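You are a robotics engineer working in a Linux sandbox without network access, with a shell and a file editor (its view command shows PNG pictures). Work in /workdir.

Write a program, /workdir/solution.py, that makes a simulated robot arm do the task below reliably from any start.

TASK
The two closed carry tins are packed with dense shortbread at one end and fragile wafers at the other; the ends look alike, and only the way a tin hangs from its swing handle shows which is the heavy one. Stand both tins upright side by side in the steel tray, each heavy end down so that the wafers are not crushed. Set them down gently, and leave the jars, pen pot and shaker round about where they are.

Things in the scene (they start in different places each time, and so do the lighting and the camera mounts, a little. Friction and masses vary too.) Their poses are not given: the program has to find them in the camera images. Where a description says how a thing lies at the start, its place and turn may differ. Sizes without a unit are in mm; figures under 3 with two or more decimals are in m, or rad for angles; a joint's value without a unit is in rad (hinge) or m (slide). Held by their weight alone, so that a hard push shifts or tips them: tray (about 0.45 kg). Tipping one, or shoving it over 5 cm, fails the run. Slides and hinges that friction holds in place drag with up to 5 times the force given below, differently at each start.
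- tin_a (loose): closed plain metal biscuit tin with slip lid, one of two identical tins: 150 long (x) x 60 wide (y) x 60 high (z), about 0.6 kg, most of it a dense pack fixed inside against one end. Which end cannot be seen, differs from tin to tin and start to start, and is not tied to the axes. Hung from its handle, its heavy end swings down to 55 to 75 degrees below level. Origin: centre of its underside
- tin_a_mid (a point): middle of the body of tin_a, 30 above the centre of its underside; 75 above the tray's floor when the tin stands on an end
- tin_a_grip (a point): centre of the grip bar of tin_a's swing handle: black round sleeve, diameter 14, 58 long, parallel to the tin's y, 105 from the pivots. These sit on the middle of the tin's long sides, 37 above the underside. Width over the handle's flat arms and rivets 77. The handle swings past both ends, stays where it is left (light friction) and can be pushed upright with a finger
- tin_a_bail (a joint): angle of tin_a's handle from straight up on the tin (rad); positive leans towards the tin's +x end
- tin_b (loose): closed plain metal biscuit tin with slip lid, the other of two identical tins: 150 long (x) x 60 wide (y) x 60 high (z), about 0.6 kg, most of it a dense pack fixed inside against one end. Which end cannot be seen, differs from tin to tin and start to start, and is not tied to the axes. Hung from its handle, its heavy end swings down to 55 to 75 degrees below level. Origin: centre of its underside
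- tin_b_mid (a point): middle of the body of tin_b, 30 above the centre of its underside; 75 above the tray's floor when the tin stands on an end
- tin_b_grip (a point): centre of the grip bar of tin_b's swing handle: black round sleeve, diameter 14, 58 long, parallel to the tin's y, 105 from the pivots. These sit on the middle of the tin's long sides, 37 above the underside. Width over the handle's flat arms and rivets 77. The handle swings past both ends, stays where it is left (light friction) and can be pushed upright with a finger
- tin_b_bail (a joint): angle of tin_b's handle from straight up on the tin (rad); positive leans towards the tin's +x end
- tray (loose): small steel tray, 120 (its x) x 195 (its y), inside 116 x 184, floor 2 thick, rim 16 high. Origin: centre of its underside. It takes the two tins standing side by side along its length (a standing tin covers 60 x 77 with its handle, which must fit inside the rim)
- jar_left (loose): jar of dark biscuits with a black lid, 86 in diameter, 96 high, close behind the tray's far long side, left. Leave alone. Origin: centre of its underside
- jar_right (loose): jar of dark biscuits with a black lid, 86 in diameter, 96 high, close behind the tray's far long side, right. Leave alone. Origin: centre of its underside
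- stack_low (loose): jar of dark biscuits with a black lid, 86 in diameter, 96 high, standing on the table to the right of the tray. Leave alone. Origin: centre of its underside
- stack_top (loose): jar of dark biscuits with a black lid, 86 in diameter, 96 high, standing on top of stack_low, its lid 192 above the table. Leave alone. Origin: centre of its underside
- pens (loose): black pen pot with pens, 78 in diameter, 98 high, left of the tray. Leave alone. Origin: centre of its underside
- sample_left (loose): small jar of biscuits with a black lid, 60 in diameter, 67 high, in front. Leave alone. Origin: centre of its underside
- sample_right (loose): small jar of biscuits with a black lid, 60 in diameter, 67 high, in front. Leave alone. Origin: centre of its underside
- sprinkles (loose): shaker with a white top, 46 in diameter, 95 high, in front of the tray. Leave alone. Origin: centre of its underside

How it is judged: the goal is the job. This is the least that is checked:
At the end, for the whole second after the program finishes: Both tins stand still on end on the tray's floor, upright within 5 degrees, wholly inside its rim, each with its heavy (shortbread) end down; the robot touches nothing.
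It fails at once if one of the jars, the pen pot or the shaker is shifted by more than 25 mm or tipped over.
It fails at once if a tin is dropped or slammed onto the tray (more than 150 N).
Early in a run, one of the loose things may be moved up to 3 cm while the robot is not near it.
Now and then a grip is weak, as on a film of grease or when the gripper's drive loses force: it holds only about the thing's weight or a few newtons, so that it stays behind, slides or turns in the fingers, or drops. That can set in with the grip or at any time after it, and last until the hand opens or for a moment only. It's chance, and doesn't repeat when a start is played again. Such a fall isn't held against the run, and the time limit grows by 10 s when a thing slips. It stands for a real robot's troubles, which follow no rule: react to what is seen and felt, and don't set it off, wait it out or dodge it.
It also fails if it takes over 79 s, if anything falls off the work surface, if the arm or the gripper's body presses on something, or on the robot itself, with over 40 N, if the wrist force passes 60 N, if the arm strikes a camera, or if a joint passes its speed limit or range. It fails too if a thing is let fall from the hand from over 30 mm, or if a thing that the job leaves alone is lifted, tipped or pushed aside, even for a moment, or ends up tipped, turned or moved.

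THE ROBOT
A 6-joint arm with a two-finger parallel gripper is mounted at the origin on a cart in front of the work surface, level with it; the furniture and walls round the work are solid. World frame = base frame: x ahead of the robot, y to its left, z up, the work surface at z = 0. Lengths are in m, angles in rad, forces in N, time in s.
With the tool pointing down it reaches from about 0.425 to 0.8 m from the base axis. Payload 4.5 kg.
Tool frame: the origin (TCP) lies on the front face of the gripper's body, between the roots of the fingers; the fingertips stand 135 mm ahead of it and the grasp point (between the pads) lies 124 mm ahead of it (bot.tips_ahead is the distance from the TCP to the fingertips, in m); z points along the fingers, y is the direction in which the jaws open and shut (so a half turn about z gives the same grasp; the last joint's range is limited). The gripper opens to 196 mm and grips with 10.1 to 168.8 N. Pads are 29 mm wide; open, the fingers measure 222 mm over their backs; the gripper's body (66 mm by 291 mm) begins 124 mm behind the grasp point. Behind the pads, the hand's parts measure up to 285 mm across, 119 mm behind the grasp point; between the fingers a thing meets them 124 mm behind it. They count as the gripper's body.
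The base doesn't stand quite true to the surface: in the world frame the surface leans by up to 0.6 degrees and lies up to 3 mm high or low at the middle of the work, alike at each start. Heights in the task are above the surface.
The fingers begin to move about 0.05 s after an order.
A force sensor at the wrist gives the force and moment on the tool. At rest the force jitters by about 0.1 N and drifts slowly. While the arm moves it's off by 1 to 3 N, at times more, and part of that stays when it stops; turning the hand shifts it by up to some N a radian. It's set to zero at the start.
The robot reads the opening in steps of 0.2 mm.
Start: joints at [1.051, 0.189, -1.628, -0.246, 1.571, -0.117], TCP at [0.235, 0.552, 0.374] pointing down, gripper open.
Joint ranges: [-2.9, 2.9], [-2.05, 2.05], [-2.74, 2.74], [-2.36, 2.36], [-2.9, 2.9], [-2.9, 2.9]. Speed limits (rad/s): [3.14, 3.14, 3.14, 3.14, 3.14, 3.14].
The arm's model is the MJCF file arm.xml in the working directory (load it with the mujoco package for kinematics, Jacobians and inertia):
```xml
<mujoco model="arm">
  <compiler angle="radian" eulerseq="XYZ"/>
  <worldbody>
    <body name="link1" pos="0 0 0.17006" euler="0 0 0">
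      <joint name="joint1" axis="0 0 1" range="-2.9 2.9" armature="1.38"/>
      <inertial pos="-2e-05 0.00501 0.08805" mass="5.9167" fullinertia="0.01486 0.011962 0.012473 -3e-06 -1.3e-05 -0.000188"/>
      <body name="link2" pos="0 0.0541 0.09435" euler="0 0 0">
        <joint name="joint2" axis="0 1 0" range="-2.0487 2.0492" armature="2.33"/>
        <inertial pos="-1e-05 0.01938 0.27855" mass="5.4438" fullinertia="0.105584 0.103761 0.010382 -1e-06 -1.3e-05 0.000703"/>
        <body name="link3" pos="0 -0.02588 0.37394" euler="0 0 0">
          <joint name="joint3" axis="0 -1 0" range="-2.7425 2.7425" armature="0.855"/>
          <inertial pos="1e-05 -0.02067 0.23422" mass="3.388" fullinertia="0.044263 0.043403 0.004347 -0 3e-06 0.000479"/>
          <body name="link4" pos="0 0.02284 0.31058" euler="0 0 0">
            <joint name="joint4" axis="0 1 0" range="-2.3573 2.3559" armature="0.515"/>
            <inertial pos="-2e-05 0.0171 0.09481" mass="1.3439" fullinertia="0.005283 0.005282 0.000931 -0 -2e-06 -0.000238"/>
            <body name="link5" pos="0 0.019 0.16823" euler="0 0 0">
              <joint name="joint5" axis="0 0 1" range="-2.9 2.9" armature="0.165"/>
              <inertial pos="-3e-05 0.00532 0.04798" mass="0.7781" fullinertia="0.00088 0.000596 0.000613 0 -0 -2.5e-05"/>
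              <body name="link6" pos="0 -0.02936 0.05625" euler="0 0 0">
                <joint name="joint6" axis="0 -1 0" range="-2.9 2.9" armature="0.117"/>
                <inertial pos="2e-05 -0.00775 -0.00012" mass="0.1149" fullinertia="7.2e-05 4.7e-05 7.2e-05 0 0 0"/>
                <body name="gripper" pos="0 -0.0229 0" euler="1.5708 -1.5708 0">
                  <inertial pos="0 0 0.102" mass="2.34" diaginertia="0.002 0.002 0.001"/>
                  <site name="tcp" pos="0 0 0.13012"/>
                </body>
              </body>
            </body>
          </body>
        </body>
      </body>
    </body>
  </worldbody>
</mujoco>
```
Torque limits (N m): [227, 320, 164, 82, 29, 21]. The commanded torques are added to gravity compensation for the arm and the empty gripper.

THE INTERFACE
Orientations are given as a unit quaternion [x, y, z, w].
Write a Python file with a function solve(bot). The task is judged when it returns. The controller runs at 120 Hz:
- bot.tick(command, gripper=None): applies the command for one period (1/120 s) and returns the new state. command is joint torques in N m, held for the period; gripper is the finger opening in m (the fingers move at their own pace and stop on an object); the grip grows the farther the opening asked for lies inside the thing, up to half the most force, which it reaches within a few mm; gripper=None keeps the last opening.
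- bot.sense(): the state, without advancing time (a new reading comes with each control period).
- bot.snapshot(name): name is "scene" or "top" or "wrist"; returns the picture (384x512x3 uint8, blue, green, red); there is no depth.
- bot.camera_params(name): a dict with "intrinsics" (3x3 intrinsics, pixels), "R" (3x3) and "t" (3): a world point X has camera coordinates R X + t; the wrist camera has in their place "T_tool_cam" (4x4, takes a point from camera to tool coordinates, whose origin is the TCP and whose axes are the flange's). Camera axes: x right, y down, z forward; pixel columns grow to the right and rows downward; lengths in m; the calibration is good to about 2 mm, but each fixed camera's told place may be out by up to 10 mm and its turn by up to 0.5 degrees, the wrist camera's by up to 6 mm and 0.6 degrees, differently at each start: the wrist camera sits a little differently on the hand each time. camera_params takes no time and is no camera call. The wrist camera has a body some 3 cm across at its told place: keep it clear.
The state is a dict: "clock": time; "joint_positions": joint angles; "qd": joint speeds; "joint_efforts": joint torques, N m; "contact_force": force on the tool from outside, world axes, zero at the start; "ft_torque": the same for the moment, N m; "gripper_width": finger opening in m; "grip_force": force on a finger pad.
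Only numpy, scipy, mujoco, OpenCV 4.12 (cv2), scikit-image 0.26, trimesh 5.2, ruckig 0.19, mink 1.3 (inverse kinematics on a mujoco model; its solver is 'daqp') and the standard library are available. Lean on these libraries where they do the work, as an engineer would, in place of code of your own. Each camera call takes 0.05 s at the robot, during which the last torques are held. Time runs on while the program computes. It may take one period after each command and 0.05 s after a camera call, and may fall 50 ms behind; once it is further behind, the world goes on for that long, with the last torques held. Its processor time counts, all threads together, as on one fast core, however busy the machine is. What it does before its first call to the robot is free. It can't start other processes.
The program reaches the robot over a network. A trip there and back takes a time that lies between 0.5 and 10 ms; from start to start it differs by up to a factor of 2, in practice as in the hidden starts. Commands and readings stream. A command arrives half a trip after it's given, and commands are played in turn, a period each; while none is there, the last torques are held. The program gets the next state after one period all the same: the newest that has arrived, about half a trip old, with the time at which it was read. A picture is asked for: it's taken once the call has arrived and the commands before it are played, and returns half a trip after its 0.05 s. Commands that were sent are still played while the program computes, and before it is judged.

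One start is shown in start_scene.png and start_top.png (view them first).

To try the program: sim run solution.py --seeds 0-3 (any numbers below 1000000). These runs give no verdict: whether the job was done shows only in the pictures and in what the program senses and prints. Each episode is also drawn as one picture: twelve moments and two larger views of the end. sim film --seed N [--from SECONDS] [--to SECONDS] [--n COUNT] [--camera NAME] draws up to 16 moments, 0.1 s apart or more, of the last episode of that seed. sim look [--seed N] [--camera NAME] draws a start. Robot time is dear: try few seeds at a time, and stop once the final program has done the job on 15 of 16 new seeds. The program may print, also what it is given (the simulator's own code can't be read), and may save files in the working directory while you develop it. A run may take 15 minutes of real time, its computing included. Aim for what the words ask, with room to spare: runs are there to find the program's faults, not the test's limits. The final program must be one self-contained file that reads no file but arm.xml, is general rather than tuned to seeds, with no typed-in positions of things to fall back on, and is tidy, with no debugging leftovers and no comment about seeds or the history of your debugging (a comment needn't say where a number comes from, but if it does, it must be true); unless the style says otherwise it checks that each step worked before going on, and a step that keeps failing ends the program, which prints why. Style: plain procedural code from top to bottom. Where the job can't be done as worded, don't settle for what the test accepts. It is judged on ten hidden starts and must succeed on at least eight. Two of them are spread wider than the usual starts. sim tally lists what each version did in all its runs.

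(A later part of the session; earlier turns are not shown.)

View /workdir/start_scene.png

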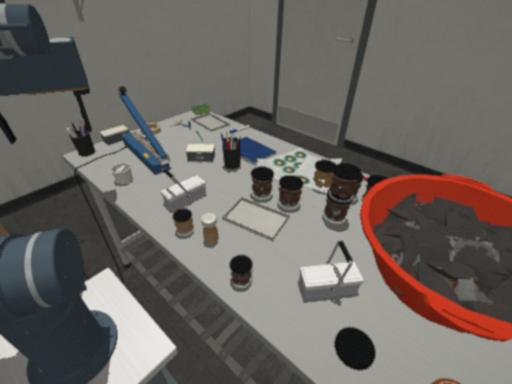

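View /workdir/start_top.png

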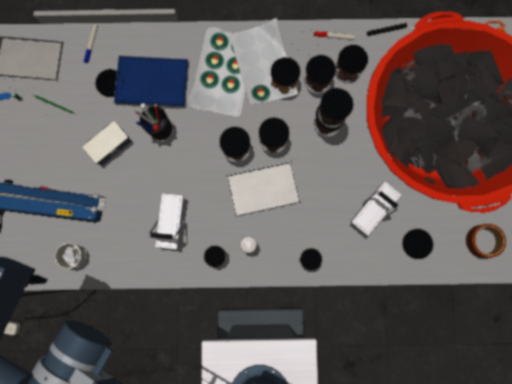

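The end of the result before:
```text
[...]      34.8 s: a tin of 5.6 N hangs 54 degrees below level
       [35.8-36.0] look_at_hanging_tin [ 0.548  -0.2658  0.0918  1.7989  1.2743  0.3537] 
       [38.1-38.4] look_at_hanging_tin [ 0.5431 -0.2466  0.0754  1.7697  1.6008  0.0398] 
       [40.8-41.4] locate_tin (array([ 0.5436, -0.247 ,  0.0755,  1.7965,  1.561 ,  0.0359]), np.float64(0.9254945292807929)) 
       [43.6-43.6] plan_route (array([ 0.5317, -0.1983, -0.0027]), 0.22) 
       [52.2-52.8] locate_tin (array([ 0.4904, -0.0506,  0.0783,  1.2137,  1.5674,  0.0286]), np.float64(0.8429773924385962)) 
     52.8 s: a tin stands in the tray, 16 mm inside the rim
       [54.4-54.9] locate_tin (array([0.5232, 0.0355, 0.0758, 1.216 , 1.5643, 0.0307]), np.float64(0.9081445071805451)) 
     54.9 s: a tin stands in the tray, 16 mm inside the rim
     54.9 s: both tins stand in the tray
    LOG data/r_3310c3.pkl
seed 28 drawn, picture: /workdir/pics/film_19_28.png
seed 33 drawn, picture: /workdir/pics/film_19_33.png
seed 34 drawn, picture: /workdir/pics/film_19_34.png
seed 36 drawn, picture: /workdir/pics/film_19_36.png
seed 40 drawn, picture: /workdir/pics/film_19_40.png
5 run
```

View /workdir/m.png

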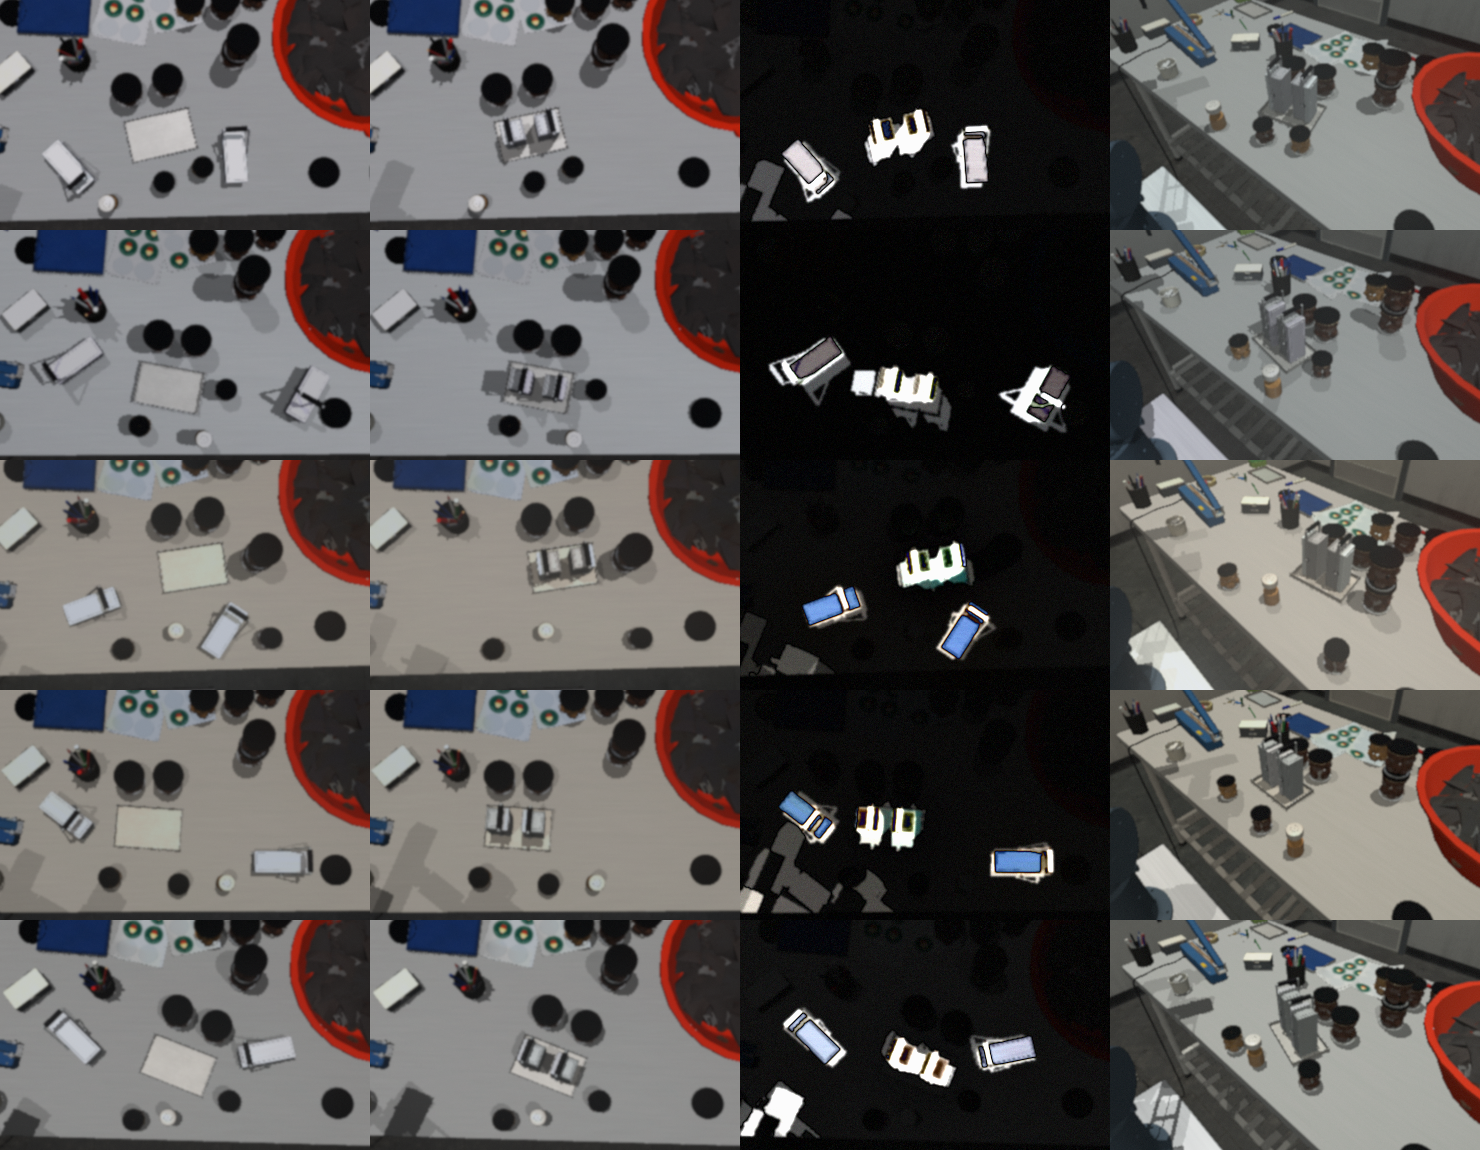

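```bash
cd /workdir; sed -n 1,440p solution.py
```

```bash
cd /workdir; sed -n '441,$p' solution.py; awk 'length>120{print FILENAME": "FNR}' solution.py
```

```text
"""Stand two carry tins in the tray, heavy end down.

Each tin is lifted by its handle until it hangs, which shows its heavy end. It
is rolled onto that end where it lay, gripped again by its body, and carried
upright into the tray. After every step the tin is looked at again, and the
next step follows from what is seen, so a slip just leads to another try.

Poses are plain arrays:
  hand: x, y, z of the fingertips, yaw (of the tool's x axis) and tilt (about
        that axis, from pointing straight down)
  tray: x, y, z of its underside and yaw
  tin:  x, y, z of its middle, yaw, pitch (the end that yaw points to goes
        down) and lean (of the handle, from the vertical towards yaw)
"""
import itertools
import time
from types import SimpleNamespace

import cv2
import mujoco
import numpy as np
from scipy.optimize import differential_evolution
from scipy.spatial.transform import Rotation

Z, YAW, TILT, PITCH, LEAN = 2, 3, 4, 4, 5
UP = np.array([0.0, 0.0, 1.0])

TIN_LENGTH, TIN_SIDE, TIN_OVER_HANDLE = 0.150, 0.060, 0.077
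PIVOT_HEIGHT, HANDLE_RADIUS = 0.037, 0.105
BAR_LENGTH, BAR_DIAMETER = 0.058, 0.014
TRAY_RIM, TRAY_INSIDE = (0.118, 0.190), (0.116, 0.184)
RIM_HEIGHT, FLOOR_HEIGHT = 0.016, 0.002
# Shaker, small jars, large jars: lid diameter, height, matches to keep, weight of brightness.
LIDS = ((0.046, 0.095, 3, 0.4), (0.060, 0.067, 2, -0.4), (0.086, 0.096, 4, -0.4))
FINGER_LENGTH, FINGER_WIDTH, FINGER_THICKNESS = 0.1352, 0.029, 0.013
WIDE_OPEN, LOOKING_OPENING = 0.196, 0.16

TRAVEL_HEIGHT = 0.22              # fingertips clear the stacked jars
CARRY_HEIGHTS = (0.035, 0.125, 0.22)  # over the rim, the jars, the stack
BAR_DEPTH = 0.016                 # fingertips below the middle of the bar
HANDLE_LIFT = 0.057               # leaves a hanging tin 10 mm above the table
ROLLING_PITCH = 1.19              # set down flatter than this, a tin may skid back
BODY_DEPTH = 0.050                # fingertips below the top of a standing tin
SLOT_OFFSET = 0.046               # from the tray's middle to a tin's
MIN_WEIGHT = 2.5                  # with less pull on the hand, no tin hangs from it
TIME_LIMIT = 79.0
MAX_STEPS = 7                     # per tin; two are needed if nothing slips

DT = 1 / 120
KP = np.array([1300.0, 1900.0, 800.0, 280.0, 90.0, 50.0])
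KD = np.array([100.0, 140.0, 55.0, 20.0, 6.5, 3.8])
KI = 4 * KP
FRICTION = np.array([2.1, 4.7, 2.0, 0.8, 0.0, 0.25])
HAND_MASS = 2.34
BUMP_FORCE = 18.0                 # a change of force that ends any move
ELBOW_RANGE = (-2.55, -0.5)       # neither folded up nor stretched out
REACH = (0.30, 0.82)              # from the base axis

MAP_CORNER, MAP_SIZE, MAP_CELL = np.array([0.25, -0.65]), (217, 434), 0.003
HAND_ROW = 252                    # the gripper's body fills the wrist picture below
MIN_TIN_SCORE, MIN_TRAY_SCORE = 0.7, 0.3

cv2.setNumThreads(1)
MODEL = mujoco.MjModel.from_xml_path("arm.xml")
MODEL.opt.gravity[:] = 0          # the robot compensates gravity itself
MODEL.opt.disableflags |= mujoco.mjtDisableBit.mjDSBL_CONSTRAINT
DATA = mujoco.MjData(MODEL)
arm = SimpleNamespace()           # the robot and its controller's state


# ---------------------------------------------------------------- geometry

def heading(yaw):
    """Level unit vector(s) at the given yaw."""
    return np.stack([np.cos(yaw), np.sin(yaw), np.zeros_like(yaw)], -1)


def across(yaw):
    return heading(yaw + np.pi / 2)


def level_axes(yaw):
    return np.stack([heading(yaw), across(yaw)], -2)


def wrap(angle, period):
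    return (angle + period / 2) % period - period / 2


def rectangle(size):
    return np.array([[1, 1], [-1, 1], [-1, -1], [1, -1]]) * np.array(size) / 2


def circle(diameter):
    return heading(np.linspace(0, 2 * np.pi, 24, endpoint=False))[:, :2] * diameter / 2


def loop_lines(corners):
    """The sides (n, m, 2, 3) of polygons (n, m, 3)."""
    return np.stack([corners, np.roll(corners, 1, 1)], 2)


def tin_frame(tin):
    """Axes (as rows), pivot and middle of the grip bar of one tin pose or many."""
    ahead, side = heading(tin[..., YAW]), across(tin[..., YAW])
    pitch, lean = tin[..., PITCH, None], tin[..., LEAN, None]
    length = np.cos(pitch) * ahead - np.sin(pitch) * UP
    lid = np.sin(pitch) * ahead + np.cos(pitch) * UP
    pivot = tin[..., :3] + (PIVOT_HEIGHT - TIN_SIDE / 2) * lid
    bar = pivot + HANDLE_RADIUS * (np.sin(lean) * ahead + np.cos(lean) * UP)
    return np.stack([length, side, lid], -2), pivot, bar


def is_standing(tin):
    return tin[PITCH] > np.pi / 4


def rim_margin(tin, tray):
    """Least gap between a standing tin, with its handle, and the tray's rim."""
    sides = level_axes(tin[YAW])
    corners = np.vstack([tin[:3] + rectangle((TIN_SIDE, TIN_OVER_HANDLE)) @ sides,
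                         tin_frame(tin)[2] + rectangle((BAR_DIAMETER, TIN_OVER_HANDLE)) @ sides])
    local = (corners - tray[:3]) @ level_axes(tray[YAW]).T
    return (np.array(TRAY_INSIDE) / 2 - np.abs(local)).min()


# ------------------------------------------------------------------ motion

def forward(q):
    """Position, rotation and Jacobian of the TCP."""
    DATA.qpos[:] = q
    mujoco.mj_kinematics(MODEL, DATA)
    mujoco.mj_comPos(MODEL, DATA)
    jacobian = np.zeros((6, 6))
    mujoco.mj_jacSite(MODEL, DATA, jacobian[:3], jacobian[3:], 0)
    return DATA.site_xpos[0].copy(), DATA.site_xmat[0].reshape(3, 3).copy(), jacobian


def tool_up(hand):
    """Direction from the fingertips to the wrist."""
    return np.cos(hand[TILT]) * UP - np.sin(hand[TILT]) * across(hand[YAW])


def inverse(hand, q):
    """Joint angles near q for a hand pose."""
    up, ahead = tool_up(hand), heading(hand[YAW])
    wanted = np.column_stack([ahead, np.cross(ahead, up), -up])
    for _ in range(20):
        position, rotation, jacobian = forward(q)
        error = np.r_[hand[:3] + FINGER_LENGTH * up - position, Rotation.from_matrix(wanted @ rotation.T).as_rotvec()]
        if np.abs(error).max() < 1e-8:
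            break
        q = q + np.clip(np.linalg.solve(jacobian, error), -0.2, 0.2)
    return q


def let_be():
    """Make the hand's present pose its target, so that it stops pushing."""
    position, rotation, _ = forward(arm.state["joint_positions"])
    yaw = np.arctan2(rotation[1, 0], rotation[0, 0])
    bearing = np.arctan2(position[1], position[0])
    arm.hand = np.r_[position + FINGER_LENGTH * rotation[:, 2], bearing + wrap(yaw - bearing, 2 * np.pi),
                     np.arcsin(rotation[:, 2] @ across(yaw))]
    arm.q, arm.qd = inverse(arm.hand, arm.state["joint_positions"]), np.zeros(6)
    arm.integral, arm.velocity = np.zeros(6), np.zeros(3)


def start_arm(bot):
    arm.bot, arm.state = bot, bot.sense()
    arm.force, arm.unloaded, arm.opening = np.zeros(3), 0.0, WIDE_OPEN
    arm.camera = np.array(bot.camera_params("wrist")["T_tool_cam"])
    arm.last_tick = time.process_time()
    let_be()


def tick(hand):
    """One control period towards a hand pose: feedforward plus joint PID."""
    q = inverse(hand, arm.q)
    qd = (q - arm.q) / DT
    if np.any(np.abs(q) > MODEL.jnt_range[:, 1] - 0.03) or np.abs(qd).max() > 2.9:
        raise RuntimeError(f"the hand pose {hand.round(3)} is out of reach")
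    error = arm.q - arm.state["joint_positions"]
    arm.integral += KI * error * DT
    DATA.qpos[:], DATA.qvel[:], DATA.qacc[:] = q, qd, np.clip((qd - arm.qd) / DT, -10, 10)
    mujoco.mj_inverse(MODEL, DATA)
    torque = (DATA.qfrc_inverse + FRICTION * np.tanh(qd / 0.01)
              + KP * error + KD * (arm.qd - arm.state["qd"]) + arm.integral)
    velocity = (hand - arm.hand)[:3] / DT
    inertia = HAND_MASS * (velocity - arm.velocity) / DT
    arm.hand, arm.q, arm.qd, arm.velocity = hand.copy(), q, qd, velocity
    arm.state = arm.bot.tick(torque, arm.opening)
    arm.force += 0.25 * (arm.state["contact_force"] + inertia - arm.force)
    arm.last_tick = time.process_time()


def keep_control():
    """Called inside long computations so that the controller keeps running."""
    if time.process_time() - arm.last_tick > DT:
        tick(arm.hand)


def hold(seconds):
    """Stay still; returns the mean upward force on the hand over the second half."""
    lifts = []
    for _ in range(round(seconds / DT)):
        tick(arm.hand)
        lifts.append(arm.state["contact_force"][Z])
    return np.mean(lifts[len(lifts) // 2:])


def follow(path, seconds, stop=None):
    """Run smoothly along path(0..1); False if cut short by stop() or by a bump."""
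    phase, rate, braking = 0.0, 1.0, 0.0
    before = arm.force.copy()
    while phase < 1 and rate > 0:
        phase = min(1.0, phase + rate * DT / seconds)
        tick(path(phase ** 3 * (10 - 15 * phase + 6 * phase ** 2)))
        if min(np.linalg.norm(arm.force - before), np.linalg.norm(arm.force)) > BUMP_FORCE:
            let_be()
            if stop is None:
                raise RuntimeError("the hand ran into something")
            return False
        if not braking and stop and stop():
            braking = DT / max(DT, np.linalg.norm(arm.velocity) / 2.5)
        rate -= braking
    return not braking


def duration(distance, turn, speed):
    """Time for a smooth move whose peak speed is `speed`."""
    return max(0.25, 1.875 * distance / speed, np.sqrt(distance * 3.6),
               1.875 * abs(turn) / 2.0, np.sqrt(abs(turn) * 0.8))


def move(position, yaw=None, speed=0.6, stop=None):
    """Straight move of the fingertips."""
    start = arm.hand
    goal = np.r_[position, start[YAW] if yaw is None else yaw, start[TILT]]
    swing = np.arctan2(goal[1], goal[0]) - np.arctan2(start[1], start[0])
    seconds = duration(np.linalg.norm((goal - start)[:3]), goal[YAW] - start[YAW] - swing, speed)
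    return follow(lambda s: start + s * (goal - start), seconds, stop)


def move_to_height(height, speed=0.6, stop=None):
    return move(np.r_[arm.hand[:2], height], speed=speed, stop=stop)


def travel(place, yaw):
    """Go to the travel height, then swing round the base to above a place."""
    if arm.hand[Z] < TRAVEL_HEIGHT - 0.001:
        move_to_height(TRAVEL_HEIGHT)
    start, goal = (np.r_[np.hypot(*hand[:2]), np.arctan2(hand[1], hand[0]), hand[Z:]]
                   for hand in (arm.hand, np.r_[place[:2], TRAVEL_HEIGHT, yaw, 0]))
    change = goal - start

    def path(s):
        polar = start + s * change
        return np.r_[polar[0] * heading(polar[1])[:2], polar[Z:]]

    distance = np.linalg.norm(change * [1, (start[0] + goal[0]) / 2, 1, 0, 0.5])
    follow(path, duration(distance, change[YAW] - change[1], 0.7))


def nearest_yaw(yaw, place):
    """Of the equal grasps yaw + k pi, the nearest that suits the last joint at a place."""
    bearing = np.arctan2(place[1], place[0])
    options = bearing + wrap(yaw - bearing, np.pi) + np.pi * np.array([-1, 0, 1])
    options = options[np.abs(options - bearing) < 2.2]
    return options[np.abs(options - arm.hand[YAW]).argmin()]


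def load():
    """Downward pull on the hand, compared with when it last reached down empty."""
    return arm.unloaded - arm.force[Z]


def unburdened():
    return load() < MIN_WEIGHT


def set_opening(opening):
    """Move the fingers and wait until they rest; returns the opening reached."""
    arm.opening = opening
    hold(0.1)
    for _ in range(30):
        before = arm.state["gripper_width"]
        hold(0.05)
        if abs(arm.state["gripper_width"] - before) < 0.0005:
            break
    return arm.state["gripper_width"]


def reach_down(point, yaw, opening):
    """Bring the open fingertips down to a point from above; False if they meet something."""
    arm.opening = opening
    travel(point, yaw)
    set_opening(opening)
    arm.unloaded = hold(0.1)
    move_to_height(point[Z], speed=0.2, stop=lambda: load() < -5)
    if arm.hand[Z] > point[Z] + 0.003:
        say("the fingers met something on the way down")
        return False
    return True


def grip(width):
    """Close on something of known width; False if that is not what the fingers meet."""
    return abs(set_opening(width - 0.006) - width) < 0.004


def set_down(expected):
    """Lower the load until it rests, at a fingertip height near `expected`."""
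    move_to_height(expected + 0.005, speed=0.2, stop=unburdened)
    while arm.hand[Z] > expected - 0.025:
        if unburdened():
            return True
        tick(arm.hand - np.r_[0.012 * DT * UP, 0, 0])
    return False


def say(text):
    print(f"{arm.state['clock']:5.1f} s: {text}")


# ------------------------------------------------------------------ vision

def edge_field(image):
    """Thin edges as (cos, sin) of twice the normal's angle; faint ones count nearly fully."""
    mix = np.array([[1 / 3, 1 / 3, 1 / 3], [0.7, 0, -0.7], [-0.4, 0.8, -0.4]], np.float32)
    logs = cv2.GaussianBlur(cv2.transform(cv2.log(image.astype(np.float32) + 20), mix), (0, 0), 0.7)
    gx, gy = (cv2.Scharr(logs, -1, dx, 1 - dx, scale=1 / 32) for dx in (1, 0))
    total = np.ones((1, 3), np.float32)
    cos2, sin2 = cv2.transform(gx * gx - gy * gy, total), cv2.transform(2 * gx * gy, total)
    energy = cv2.magnitude(cos2, sin2) + 1e-9
    gain = (energy / cv2.dilate(energy, None)) ** 2 / (energy + 0.012 ** 2)
    return cv2.merge([cos2 * gain, sin2 * gain])


def spread(field, sigma):
    """Blur edges while keeping their peak near one."""
    return cv2.GaussianBlur(field, (0, 0), sigma) * (1.5 * sigma)


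def project(matrix, points):
    pixels = points @ matrix[:, :3].T + matrix[:, 3]
    return pixels[..., :2] / pixels[..., 2:]


def sample(image, pixels):
    """Bilinear look-up of pixels shaped (n, ..., 2)."""
    flat = pixels.reshape(len(pixels), -1, 2).astype(np.float32)
    return cv2.remap(image, flat, None, cv2.INTER_LINEAR).reshape(pixels.shape[:-1] + image.shape[2:])


def take_picture(name):
    image = arm.bot.snapshot(name)
    arm.state = arm.bot.sense()
    tick(arm.hand)
    return SimpleNamespace(image=image, params=arm.bot.camera_params(name),
                           q=arm.state["joint_positions"], opening=arm.state["gripper_width"])


def make_view(picture):
    """A picture with its projection and its layers: two of edges, darkness, and 'not hidden'."""
    intrinsics = np.array(picture.params["intrinsics"])
    free = np.ones(picture.image.shape[:2], np.float32)
    if "T_tool_cam" in picture.params:
        tool = np.eye(4)
        tool[:3, 3], tool[:3, :3], _ = forward(picture.q)
        pose = np.linalg.inv(tool @ arm.camera)[:3]
        free[HAND_ROW:] = 0
        for side in (-1, 1):
            finger = np.array([[x, side * (picture.opening / 2 + y), z] for x in (-0.017, 0.017)
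                               for y in (-0.001, 0.016) for z in (0.0, FINGER_LENGTH + 0.002)])
            outline = project(intrinsics @ np.linalg.inv(arm.camera)[:3], finger)
            cv2.fillConvexPoly(free, cv2.convexHull(outline.round().astype(np.int32)), 0)
    else:
        pose = np.column_stack([picture.params["R"], picture.params["t"]])
    edges = edge_field(picture.image) * free[..., None]
    keep_control()
    edges = 0.6 * spread(edges, 1.0) + 0.4 * spread(edges, 2.5)
    grey = cv2.cvtColor(picture.image, cv2.COLOR_BGR2GRAY).astype(np.float32)
    shade = grey / np.percentile(grey[:HAND_ROW:4, ::4], 80)
    dark = np.clip((0.55 - shade) / 0.4, 0, 1) * free
    keep_control()
    return SimpleNamespace(image=picture.image, shade=shade, matrix=intrinsics @ pose,
                           eye=-pose[:, :3].T @ pose[:, 3],
                           layers=np.dstack([edges, dark, free]).astype(np.float32))


def wrist_view():
    hold(0.08)
    return make_view(take_picture("wrist"))


def along_lines(layers, lines):
    """Mean of the layers along image lines (n, m, 2, 2); edges count if they run the same way.

    Returns the edge support, the other layers and the lines' lengths."""
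    step = lines[..., 1, :] - lines[..., 0, :]
    values = sample(layers, lines[..., :1, :] + np.linspace(0.06, 0.94, 10)[:, None] * step[..., None, :])
    values = np.full(10, 0.1, np.float32) @ values
    angle = 2 * np.arctan2(step[..., 1], step[..., 0])
    support = -values[..., 0] * np.cos(angle) - values[..., 1] * np.sin(angle)
    return support, values[..., 2:], np.linalg.norm(step, axis=-1)


def edge_score(view, lines, shown=1.0):
    """How well each set of 3D lines (n, m, 2, 3) lies on edges; hidden parts count a little."""
    support, others, length = along_lines(view.layers, project(view.matrix, lines))
    weight = length * shown
    return ((support + 0.15 * (1 - others[..., 1])) * weight).sum(-1) / weight.sum(-1)


def darkness(view, corners):
    """Mean darkness along two opposite sides of 3D rectangles (n, 4, 3)."""
    return along_lines(view.layers, project(view.matrix, corners.reshape(-1, 2, 2, 3)))[1][..., 0]


# A box's twelve edges: each runs along one axis and is named by the two faces that meet in it.
BOX_FACES = np.array([np.roll([0, a, b], axis) for axis in range(3) for a in (-1, 1) for b in (-1, 1)])
BOX_EDGES = np.stack([BOX_FACES - (BOX_FACES == 0), BOX_FACES + (BOX_FACES == 0)], 1)
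# A tin also shows the seam of its lid, which runs across four faces.
TIN_FACES = np.concatenate([BOX_FACES, [[1, 0, 0], [0, 1, 0], [-1, 0, 0], [0, -1, 0]]])
TIN_EDGES = np.concatenate([BOX_EDGES, loop_lines(np.c_[rectangle((2, 2)), [0.4] * 4][None])[0]])


def tin_score(views, tins):
    """Match of tin poses (n, 6): the edges of a light box and the outline of a dark bar."""
    half = np.array([TIN_LENGTH - 0.003, TIN_SIDE - 0.002, TIN_SIDE - 0.002]) / 2  # rounded edges
    axes, _, bar = tin_frame(tins)
    box = (tins[:, None, :3] + (TIN_EDGES * half).reshape(-1, 3) @ axes).reshape(len(tins), -1, 2, 3)
    inside = tins[:, None, :3] + rectangle((TIN_LENGTH, TIN_SIDE / 2)) @ axes[:, :2]
    score = 0
    for view in views:
        eye = (axes @ (view.eye - tins[:, :3])[..., None]).transpose(0, 2, 1)
        shown = (eye * TIN_FACES > half).any(-1)
        flank = np.cross(view.eye - bar, axes[:, 1])
        flank /= np.linalg.norm(flank, axis=1, keepdims=True)
        plane = np.stack([axes[:, 1], flank], 1)
```

```text
        outline = bar[:, None] + rectangle((BAR_LENGTH, BAR_DIAMETER - 0.001)) @ plane
        core, beside = (darkness(view, bar[:, None] + rectangle((BAR_LENGTH, width)) @ plane)
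                        for width in (BAR_DIAMETER / 3, BAR_DIAMETER * 2))
        score += (edge_score(view, box, shown) - 0.3 * darkness(view, inside).mean(-1) ** 2
                  + 0.4 * edge_score(view, loop_lines(outline))
                  + 0.3 * (core.mean(-1) - beside.min(-1)))
    return score / len(views)


def tray_score(views, trays):
    """Match of tray poses (n, 4): the top of the rim and the border of a light floor."""
    plane = level_axes(trays[:, YAW])
    loops = [trays[:, None, :3] + rectangle(size) @ plane + height * UP
             for size, height in ((TRAY_RIM, RIM_HEIGHT), (TRAY_INSIDE, FLOOR_HEIGHT))]
    lines = np.concatenate([loop_lines(loop) for loop in loops], 1)
    inside = trays[:, None, :3] + 0.5 * rectangle(TRAY_INSIDE) @ plane
    return np.mean([edge_score(view, lines) - 0.3 * darkness(view, inside).mean(-1) ** 2 for view in views], 0)


def fit(score, views, guess, reach, rounds=30):
    """The best pose within `reach` of a guess, and its score."""
    def cost(poses):
        keep_control()
        return -score(views, poses.T)

    best = differential_evolution(cost, np.column_stack([guess - reach, guess + reach]), x0=guess,
                                  popsize=10, maxiter=rounds, tol=0, mutation=(0.3, 0.8),
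                                  recombination=0.8, polish=False, vectorized=True,
                                  updating="deferred", rng=0)
    return best.x, -best.fun


def cell_places(corner, size):
    return corner + MAP_CELL * np.dstack(np.meshgrid(np.arange(size[0]), np.arange(size[1])))


def from_above(view, image, height, corner=MAP_CORNER, size=MAP_SIZE):
    """Redraw an image of a view on a level grid: columns along x, rows along y."""
    grid = np.array([[MAP_CELL, 0, corner[0]], [0, MAP_CELL, corner[1]], [0, 0, height], [0, 0, 1]])
    return cv2.warpPerspective(image, view.matrix @ grid, size, borderMode=cv2.BORDER_REPLICATE,
                               flags=cv2.INTER_LINEAR | cv2.WARP_INVERSE_MAP)


def find_outlines(views, outline, height, period, count, corner=MAP_CORNER, size=MAP_SIZE):
    """The best few places (x, y, yaw) of a level outline that repeats after `period` of yaw."""
    edges = sum(spread(edge_field(from_above(v, v.image, height, corner, size)), 1.2) for v in views)
    step = np.roll(outline, 1, 0) - outline
    points = outline[:, None] + np.linspace(0, 1, 60)[:, None] * step[:, None]
    radius = int(np.linalg.norm(outline, axis=1).max() / MAP_CELL) + 2
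    edges = cv2.copyMakeBorder(edges, *[radius] * 4, cv2.BORDER_CONSTANT)
    yaws = np.arange(0, period + 1e-9, np.pi / 30)
    matches = []
    for yaw in yaws:
        keep_control()
        cells = (points @ level_axes(yaw) / MAP_CELL).round().astype(int) + radius
        angle = 2 * (np.arctan2(step[:, 1], step[:, 0]) + yaw)
        template = np.zeros((2 * radius + 1, 2 * radius + 1, 2), np.float32)
        weights = -heading(angle)[:, :2] * np.linalg.norm(step, axis=1, keepdims=True)
        np.add.at(template, (cells[..., 1], cells[..., 0]), weights[:, None])
        matches.append(cv2.matchTemplate(edges, template, cv2.TM_CCORR))
    matches = np.array(matches)
    best, places = matches.max(0), []
    distance = np.linalg.norm(cell_places(corner, size), axis=-1)
    best[(distance < REACH[0]) | (distance > REACH[1])] = -1e9
    for _ in range(count):
        column, row = cv2.minMaxLoc(best)[3]
        places.append(np.r_[corner + MAP_CELL * np.array([column, row]), yaws[matches[:, row, column].argmax()]])
        cv2.circle(best, (column, row), 6, -1e9, -1)
    return places


def find_tins(views, standing, count, avoid, **area):
    """Rough fits (pose, score) of lying or standing tins, away from the tins in `avoid`."""
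    height, length = (TIN_LENGTH, TIN_SIDE) if standing else (TIN_SIDE, TIN_LENGTH)
    period = np.pi / 2 if standing else np.pi
    found = []
    for x, y, yaw in find_outlines(views, rectangle((length, TIN_SIDE)), height, period, count, **area):
        if any(np.hypot(x - other[0], y - other[1]) < 0.05 for other in avoid):
            continue
        options = np.array([[x, y, height / 2, yaw + turn, standing * np.pi / 2, lean]
                            for turn in (np.arange(4) * np.pi / 2 if standing else [0])
                            for lean in np.arange(-1, 1.01, 0.025) * (2.2 if standing else 1.85)])
        scores = tin_score(views, options)
        keep_control()
        found.append((options[scores.argmax()], scores.max()))
    return found


def best_first(fits, apart=0.0):
    """Fits (pose, score) by falling score, without those nearer than `apart` to a better one."""
    kept = []
    for pose, score in sorted(fits, key=lambda item: -item[1]):
        if all(np.linalg.norm(pose[:2] - better[:2]) >= apart for better, _ in kept):
            kept.append((pose, score))
    return kept


def survey(top, scene):
    """Rough poses of the tray and of both tins, from the fixed cameras."""
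    trays = []
    for x, y, yaw in find_outlines([top], rectangle(TRAY_RIM), RIM_HEIGHT / 2, np.pi, 3):
        tray, score = fit(tray_score, [top], np.array([x, y, 0, wrap(yaw, np.pi)]), [0.006, 0.006, 0.002, 0.07], 5)
        trays.append((tray, score + fit(tray_score, [scene], tray, [0.02, 0.02, 0.005, 0.04], 6)[1]))
    tins = []
    for guess, _ in best_first(find_tins([top], False, 60, []), 0.06)[:6]:
        tin, score = fit(tin_score, [top], guess, [0.008, 0.008, 0.002, 0.08, 0.01, 0.12], 8)
        tins.append((tin, score + 0.5 * fit(tin_score, [scene], tin, [0.02, 0.02, 0.01, 0.04, 0.01, 0.1], 8)[1]))
    tins = [tin for tin, _ in best_first(tins, 0.13)[:2]]
    if len(tins) < 2:
        raise RuntimeError("could not find two tins")
    return best_first(trays)[0][0], tins


def map_obstacles(top, scene, tins):
    """Height of the things to leave alone (dark, coloured or round) over each cell of the map."""
    masks = []
    for view in (top, scene):
        coloured = cv2.cvtColor(view.image, cv2.COLOR_BGR2HSV)[..., 1] > 110
        mask = ((view.shade < 0.33) | coloured).astype(np.uint8)
        for tin in tins:
            axes, _, bar = tin_frame(tin)
            ends = project(view.matrix, bar + np.outer([-0.5, 0.5], BAR_LENGTH * axes[1]))
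            cv2.line(mask, *ends.round().astype(int).tolist(), 0, 9)
        masks.append(mask)
    # Thin shapes count only if joined to a thick one, as pens are to their pot.
    disc = cv2.getStructuringElement(cv2.MORPH_ELLIPSE, (9, 9))
    masks[0] &= cv2.dilate(cv2.erode(masks[0], disc), disc, iterations=5)
    masks[1] = cv2.dilate(masks[1], None, iterations=3)
    heights = np.zeros(MAP_SIZE[::-1], np.float32)
    for height in np.arange(0.04, 0.2, 0.015):
        taken = from_above(top, masks[0], height)
        if height < 0.08:
            heights[taken > 0] = height
        else:
            heights[(taken & from_above(scene, masks[1], height)) > 0] = height
    # Lids can be light, by colour or by glare. Spare matches only make the map more cautious.
    for diameter, height, count, whiteness in LIDS:
        lids = np.array([[x, y, height] for x, y, _ in find_outlines([top], circle(diameter), height, 0, 30)])
        rings = lids[:, None] + circle(diameter) @ np.eye(3)[:2]
        scores = (edge_score(top, loop_lines(rings))
                  + whiteness * np.clip(sample(top.shade, project(top.matrix, lids)), 0.5, 1.3))
        for tin in tins:
            local = (lids - tin[:3]) @ tin_frame(tin)[0][:2].T
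            scores[np.all(np.abs(local) < [TIN_LENGTH / 2, TIN_SIDE / 2], axis=1)] = -1
        for lid, _ in best_first(zip(lids, scores), diameter)[:count]:
            covered = np.linalg.norm(cell_places(MAP_CORNER, MAP_SIZE) - lid[:2], axis=-1) < diameter / 2
            heights[covered] = np.maximum(heights[covered], height)
    return heights


def clearance(obstacles, height, points):
    """Level distance from points (n, ..., 2 or 3) to the nearest thing taller than `height`."""
    distance = cv2.distanceTransform((obstacles < height).astype(np.uint8), cv2.DIST_L2, 5)
    return sample(np.minimum(distance * MAP_CELL, 1), (points[..., :2] - MAP_CORNER) / MAP_CELL)


def calibrate_wrist_camera(pictures):
    """Correct the camera's pose on the hand so that the fingers are seen where they are."""
    intrinsics = np.array(pictures[0].params["intrinsics"])
    edges = sum(edge_field(picture.image) for picture in pictures) / len(pictures)
    edges = 0.6 * spread(edges, 1.0) + 0.4 * spread(edges, 3.0)
    x, inner, tip = FINGER_WIDTH / 2, pictures[0].opening / 2, FINGER_LENGTH
    outer = inner + FINGER_THICKNESS
    finger = np.array([[[x, outer, tip], [x, outer, 0.105]], [[x, outer, 0.105], [x, outer, 0.075]],
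                       [[x, inner + 0.004, tip], [x, outer, tip]]])
    lines = np.concatenate([finger, finger * [1, -1, 1]])

    def camera(errors):
        return arm.camera[:3, 3] + errors[..., :3], Rotation.from_rotvec(errors[..., 3:]).as_matrix() @ arm.camera[:3, :3]

    def score(_, errors):
        position, rotation = camera(errors)
        pixels = (lines.reshape(-1, 3) - position[:, None]) @ rotation @ intrinsics.T
        support = along_lines(edges, (pixels[..., :2] / pixels[..., 2:]).reshape(-1, len(lines), 2, 2))[0]
        return support.mean(-1) - 0.02 * ((errors / reach) ** 2).sum(-1)

    reach = np.array([0.008, 0.008, 0.008, 0.012, 0.012, 0.012])
    errors, quality = fit(score, None, np.zeros(6), reach, 40)
    if quality < 0.4:
        raise RuntimeError("the wrist camera does not show the fingers")
    arm.camera[:3, 3], arm.camera[:3, :3] = camera(errors)


def photograph(place, yaw):
    """Two wrist pictures of a place, from two sides, so that the hand's shadow falls differently."""
    spots = [place[:3] - back * heading(yaw) + side * across(yaw) for back, side in ((0.12, -0.04), (0.03, 0.04))]
    pictures = []
    for spot in spots:
        radius = np.hypot(*spot[:2])
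        travel(spot * np.clip(radius, 0.40, 0.76) / radius, yaw)
        hold(0.08)
        pictures.append(take_picture("wrist"))
    return pictures


def locate_tray(views, guess):
    """The tray's pose near a guess, or None. It may have been moved a few centimetres."""
    x, y, yaw = find_outlines(views, rectangle(TRAY_RIM), RIM_HEIGHT / 2, np.pi, 1, guess[:2] - 0.15, (100, 100))[0]
    there, found = (fit(tray_score, views, start, [0.012, 0.012, 0.003, 0.06], 18)
                    for start in (guess * [1, 1, 0, 1], np.r_[x, y, 0, guess[YAW] + wrap(yaw - guess[YAW], np.pi)]))
    moved = found[1] > there[1] + 0.02 and np.linalg.norm((found[0] - guess)[:2]) < 0.07
    tray, score = found if moved else there
    return tray if score > MIN_TRAY_SCORE else None


def locate_tin(views, expected, other, radius):
    """Pose and score of the best match for a tin, lying or standing, around its expected pose.

    An unexpected or tilted pose has to match clearly better to be believed."""
    square, tilted = [0.01, 0.01, 0.004, 0.08, 0.015, 0.2], [0.015, 0.015, 0.016, 0.08, 0.35, 0.3]
    area = dict(corner=expected[:2] - radius, size=(round(2 * radius / MAP_CELL),) * 2)
    rough = find_tins(views, False, 8, [other], **area) + find_tins(views, True, 16, [other], **area)
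    best = fit(tin_score, views, expected, square, 24)
    best = fit(tin_score, views, np.r_[best[0][:2], expected[Z], best[0][YAW:]], square, 16)
    to_beat = best[1] + 0.06
    for guess, _ in best_first(rough)[:3]:
        found = fit(tin_score, views, guess, square, 24)
        if found[1] > to_beat:
            best, to_beat = found, found[1]
    found = fit(tin_score, views, best[0], tilted)
    return found if found[1] > best[1] + 0.08 else best


def look_at_tin(guess, other):
    """Go and see how a tin lies or stands, near where it is thought to be."""
    if arm.hand[Z] < TRAVEL_HEIGHT - 0.001:
        move_to_height(TRAVEL_HEIGHT)
    arm.opening = LOOKING_OPENING
    for turn, radius in ((np.pi / 2, 0.13), (0, 0.27)):
        views = [make_view(p) for p in photograph(guess, nearest_yaw(guess[YAW] + turn, guess))]
        tin, score = locate_tin(views, guess, other, radius)
        if score > MIN_TIN_SCORE:
            return tin
    raise RuntimeError("lost sight of a tin")


def hung_from(bar, angles):
    """Pose(s) of a tin with its grip bar at a given place."""
    tin = np.concatenate([np.zeros_like(bar), angles], -1)
    tin[..., :3] = bar - tin_frame(tin)[2]
    return tin


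def look_at_hanging_tin(yaws):
    """Pose of the tin that hangs from the hand, its heavy end towards one of `yaws`."""
    bar = arm.hand[:3] + BAR_DEPTH * tool_up(arm.hand)
    wrist, scene = wrist_view(), make_view(take_picture("scene"))

    def score(views, poses):
        return tin_score(views, hung_from(poses[:, :3], poses[:, YAW:]))

    fits = []
    for yaw in yaws:
        guess = np.r_[bar, yaw, 1.2, tool_up(arm.hand) @ heading(yaw)]
        pose, near = best_first(fit(score, [wrist], guess, [0.003, 0.003, 0.008, 0.03, 0.42, lean], 20)
                                for lean in (0.08, 0.4))[0]
        fits.append((pose, near + 0.4 * fit(score, [scene], pose, [0.015, 0.015, 0.012, 0.01, 0.05, 0.02], 8)[1]))
    return hung_from(bar, best_first(fits)[0][0][YAW:])


def height_seen(view, tin):
    """How far above a given pose a tin is seen."""
    offsets = np.arange(-0.045, 0.02, 0.001)
    return offsets[tin_score([view], tin + np.outer(offsets, np.eye(6)[Z])).argmax()]


# ---------------------------------------------------------------- handling

def raise_handle(tin, obstacles):
    """Swing the handle upright. True if the fingers end up round its bar, ready to grip.

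    The bar is led loosely between the fingers. If it lies too low for that, or a
    thing is in the outer finger's way, it is pinched lightly by its ends instead."""
    _, pivot, bar = tin_frame(tin)
    ahead, side = heading(tin[YAW]), across(tin[YAW])
    outer_finger = bar + 0.022 * np.sign(tin[LEAN]) * ahead
    crowded = abs(tin[LEAN]) > 0.6 and clearance(obstacles, bar[Z] - 0.018, outer_finger[None])[0] < 0.015
    pinch = crowded or abs(tin[LEAN]) > 1.05
    body = bar + np.linspace(-0.13, 0.13, 14)[:, None] * (side if pinch else ahead)
    if clearance(obstacles, bar[Z] + 0.12, body).min() < 0.02:
        raise RuntimeError("no room for the gripper above a handle")
    yaw = nearest_yaw(tin[YAW] + (0 if pinch else np.pi / 2), bar)
    depth = min(0.004, bar[Z] - 0.005) if pinch else BAR_DEPTH
    if not reach_down(bar - depth * UP, yaw, (TIN_OVER_HANDLE if pinch else BAR_DIAMETER) + 0.018):
        return False
    if pinch:
        while arm.state["grip_force"] < 3 and arm.opening > TIN_SIDE:
            arm.opening = min(arm.opening, TIN_OVER_HANDLE) - 0.006 * DT
            tick(arm.hand)
    else:
        set_opening(BAR_DIAMETER + 0.004)

    def arc(s):
        # The fingers climb a little along the bar, so that their friction helps it up.
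        lean, below = (1 - s) * tin[LEAN], depth if pinch else depth - 0.01 * s * abs(tin[LEAN])
        return np.r_[pivot + HANDLE_RADIUS * (np.sin(lean) * ahead + np.cos(lean) * UP) - below * UP, yaw, 0]

    raised = follow(arc, duration(HANDLE_RADIUS * abs(tin[LEAN]), 0, 0.2), stop=lambda: abs(load()) > 10)
    if pinch or not raised:
        set_opening(arm.opening + 0.02)
        return False
    return move_to_height(pivot[Z] + HANDLE_RADIUS - BAR_DEPTH)


def bar_lost():
    return arm.state["gripper_width"] < BAR_DIAMETER - 0.004


def steepen(tin):
    """Tip the handle towards the heavy end, so that its friction turns the hanging tin steeper."""
    start, ahead = arm.hand, heading(tin[YAW])

    def tipped(angle, back):
        drop = HANDLE_RADIUS * (np.cos(tin[LEAN]) - np.cos(tin[LEAN] + angle))
        return start - np.r_[back * ahead + drop * UP, 0, angle * np.sign(ahead @ across(start[YAW]))]

    wanted = min(0.4, ROLLING_PITCH + 0.1 - tin[PITCH])
    for angle, back in itertools.product((wanted, 0.7 * wanted), (-0.02, 0.0, 0.02, 0.04)):
        if ELBOW_RANGE[0] < inverse(tipped(angle, back), arm.q)[2] < ELBOW_RANGE[1]:
            follow(lambda s: tipped(s * angle, s * back), 0.5 + 1.2 * angle, stop=bar_lost)
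            return


def roll_onto_end(tin, table):
    """Set a hanging tin on its lowest edge and roll it upright, while the hand straightens."""
    radius, offset = np.hypot(TIN_LENGTH / 2, PIVOT_HEIGHT), np.arctan2(PIVOT_HEIGHT, TIN_LENGTH / 2)

    def from_edge(pitch):
        return radius * (np.sin(pitch + offset) * UP - np.cos(pitch + offset) * heading(tin[YAW]))

    from_pivot = arm.hand[:3] - tin_frame(tin)[1]
    if bar_lost() or not set_down(table + (from_edge(tin[PITCH]) + from_pivot)[Z]):
        return
    edge, (yaw, tilt) = arm.hand[:3] - from_pivot - from_edge(tin[PITCH]), arm.hand[YAW:]

    def roll(s):
        # The arc gives way in height, so that the table carries just the tin's weight.
        edge[Z] += DT * np.clip(-0.0015 * load(), -0.006, 0.02)
        pivot = edge + from_edge(tin[PITCH] + s * (np.pi / 2 - tin[PITCH]))
        return np.r_[pivot + Rotation.from_rotvec(-s * tilt * heading(yaw)).apply(from_pivot), yaw, (1 - s) * tilt]

    follow(roll, 1.2, stop=bar_lost)


def stand_up(lying):
    """Hang a lying tin from its raised handle and stand it on the end that swings down.

    Returns the pose in which the tin is thought to be left."""
    if not grip(BAR_DIAMETER):
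        say("missed the handle")
        return lying
    table, grip_height = lying[Z] - TIN_SIDE / 2, arm.hand[Z]
    move_to_height(grip_height + HANDLE_LIFT, speed=0.1, stop=bar_lost)
    weight = arm.unloaded - hold(0.3)
    if bar_lost() or weight < MIN_WEIGHT:
        say("the handle slipped out of the fingers")
        return lying

    tin = look_at_hanging_tin([lying[YAW], lying[YAW] + np.pi])
    say(f"a tin of {weight:.1f} N hangs {np.degrees(tin[PITCH]):.0f} degrees below level")
    if tin[PITCH] < ROLLING_PITCH:
        steepen(tin)
        tin = look_at_hanging_tin([tin[YAW]])
    roll_onto_end(tin, table)
    if bar_lost():
        say("the handle slipped out of the fingers")
        return lying

    tin = look_at_hanging_tin([tin[YAW]])
    if tin[PITCH] < ROLLING_PITCH:
        say("the tin did not roll upright; laying it down again")
        move(np.r_[lying[:2], grip_height], speed=0.06, stop=lambda: load() < -5)
        return lying
    return np.r_[tin[:2], table + TIN_LENGTH / 2, tin[YAW], np.pi / 2, tin[LEAN]]


def slot(tray, side):
    return tray[:3] + side * SLOT_OFFSET * across(tray[YAW])


def over_tray(point, tray, border):
    return np.all(np.abs(level_axes(tray[YAW]) @ (point - tray[:3])) < np.array(TRAY_RIM) / 2 + border)


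def plan_route(start, tray, side, obstacles):
    """A stopping place just outside the tray, and the lowest height that clears everything."""
    goal = slot(tray, side)
    if over_tray(start, tray, 0.045):
        stops = start[None]
    else:
        local = heading(np.linspace(0.4, np.pi - 0.4, 25))[:, :2] * [1, side]
        local /= np.abs(local / (np.array(TRAY_RIM) / 2 + 0.075)).max(1, keepdims=True)
        stops = tray[:3] + local @ level_axes(tray[YAW])
    share = np.linspace(0, 1, 25)[:, None]
    routes = np.concatenate([end + share * (stops[:, None] - end) for end in (start, goal)], 1)
    lengths = sum(np.linalg.norm((stops - end)[:, :2], axis=1) for end in (start, goal))
    for height in CARRY_HEIGHTS:
        # Away from its ends a route leaves room for a thing moved since the map was made.
        room = clearance(obstacles, height, routes)
        needed = np.minimum(*(room[0, i] - 0.008 + 0.2 * np.linalg.norm((routes - routes[0, i])[..., :2], axis=-1)
                              for i in (0, len(share))))
        clear = np.all(room > np.minimum(needed, 0.075), axis=1) & (room[:, -1] > 0.06)
        if clear.any():
            return stops[clear][lengths[clear].argmin()], height
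    raise RuntimeError("no free way to the tray")


def carry_to(place, yaw):
    """Level move with a tin in the hand; False if its weight leaves the hand."""
    for _ in range(3):
        if move(np.r_[place[:2], arm.hand[Z]], yaw, speed=0.25, stop=unburdened):
            return True
        hold(0.2)
        if unburdened():
            break
    return False


def deliver(tin, tray, side, obstacles):
    """Lift the gripped tin and set it down in its half of the tray; False if it slips.

    Updates `tray` if that is seen to have moved."""
    start, view = arm.hand, wrist_view()
    tin = fit(tin_score, [view], tin, [0.006, 0.006, 0.0005, 0.02, 0.005, 0.15], 14)[0]
    first_seen = height_seen(view, tin)
    waypoint, height = plan_route(start[:3], tray, side, obstacles)
    lifted = move_to_height(start[Z] + height, 0.25, lambda: arm.hand[Z] > start[Z] + 0.012 and unburdened())
    if not (lifted and carry_to(waypoint, nearest_yaw(tray[YAW], tray))):
        return False

    view = wrist_view()
    seen = locate_tray([view], tray)
    if seen is not None and np.linalg.norm((slot(seen, side) - slot(tray, side))[:2]) > 0.006:
        say("the tray has moved")
        tray[:] = seen
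    turn = arm.hand[YAW] - start[YAW]
    carried = np.r_[arm.hand[:3] + Rotation.from_rotvec(turn * UP).apply(tin[:3] - start[:3]), tin[YAW:] + [turn, 0, 0]]
    slide = max(0.0, first_seen - height_seen(view, carried))
    if slide > 0.01:
        if not over_tray(arm.hand[:3], tray, 0.05) and clearance(obstacles, 0.01, arm.hand[None, :3])[0] > 0.06:
            set_down(start[Z] + slide)
            return False
        move_to_height(arm.hand[Z] + slide, speed=0.1)
    return (carry_to(slot(tray, side), nearest_yaw(tray[YAW], tray))
            and set_down(start[Z] + slide + FLOOR_HEIGHT))


def carry(tin, tray, side, obstacles):
    """Take a standing tin to the tray by its body, gripping it afresh if it slides down.

    Returns the pose in which the tin is thought to be left."""
    grip_height = TIN_LENGTH - BODY_DEPTH
    if not reach_down(np.r_[tin[:2], grip_height], nearest_yaw(tin[YAW] + np.pi / 2, tin), TIN_SIDE + 0.02):
        return tin
    turn = tin[YAW] - arm.hand[YAW]

    def under_hand():
        return np.r_[arm.hand[:2], TIN_LENGTH / 2, arm.hand[YAW] + turn, np.pi / 2, tin[LEAN]]

    for _ in range(3):
        if not grip(TIN_SIDE):
            say("missed the tin's body")
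            break
        if deliver(under_hand(), tray, side, obstacles):
            break
        say("the tin slipped")
        hold(0.3)
        if arm.state["gripper_width"] < TIN_SIDE - 0.004:
            break
        set_down(grip_height)
        set_opening(TIN_SIDE + 0.01)
        if not move_to_height(grip_height, speed=0.1, stop=lambda: load() < -5):
            break
    set_opening(TIN_SIDE + 0.014)
    return under_hand()


def put_in_tray(tin, other, tray, side, obstacles):
    """Look and act until one tin is seen standing in the tray; returns its pose."""
    for _ in range(MAX_STEPS):
        tin = look_at_tin(tin, other)
        if not is_standing(tin):
            if raise_handle(tin, obstacles):
                tin = stand_up(tin)
                set_opening(BAR_DIAMETER + 0.03)
        elif abs(tin[LEAN]) > 0.25:
            if raise_handle(tin, obstacles):
                set_opening(BAR_DIAMETER + 0.03)
        elif (rim_margin(tin, tray) < 0.003 or abs(tin[PITCH] - np.pi / 2) > 0.08
              or abs((tin[:3] - slot(tray, side)) @ across(tray[YAW])) > 0.01):
            tin = carry(tin, tray, side, obstacles)
        else:
            say(f"a tin stands in the tray, {1000 * rim_margin(tin, tray):.0f} mm inside the rim")
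            return tin
    raise RuntimeError(f"a tin is still not in the tray after {MAX_STEPS} steps")


def solve(bot):
    start_arm(bot)
    try:
        top, scene = make_view(take_picture("top")), make_view(take_picture("scene"))
        tray, tins = survey(top, scene)
        obstacles = map_obstacles(top, scene, tins)

        pictures = photograph(tray, nearest_yaw(tray[YAW], tray))
        calibrate_wrist_camera(pictures)
        tray = locate_tray([make_view(picture) for picture in pictures], tray)
        if tray is None:
            raise RuntimeError("could not find the tray")

        right, left = sorted(tins, key=lambda tin: tin[:3] @ across(tray[YAW]))
        left = put_in_tray(left, right, tray, 1, obstacles)
        right = put_in_tray(right, left, tray, -1, obstacles)
        if arm.state["clock"] < TIME_LIMIT - 5:   # see that the first tin still stands
            put_in_tray(left, right, tray, 1, obstacles)
        say("both tins stand in the tray")
    except RuntimeError as reason:
        say(f"giving up: {reason}")
    hold(0.2)
solution.py: 609
```

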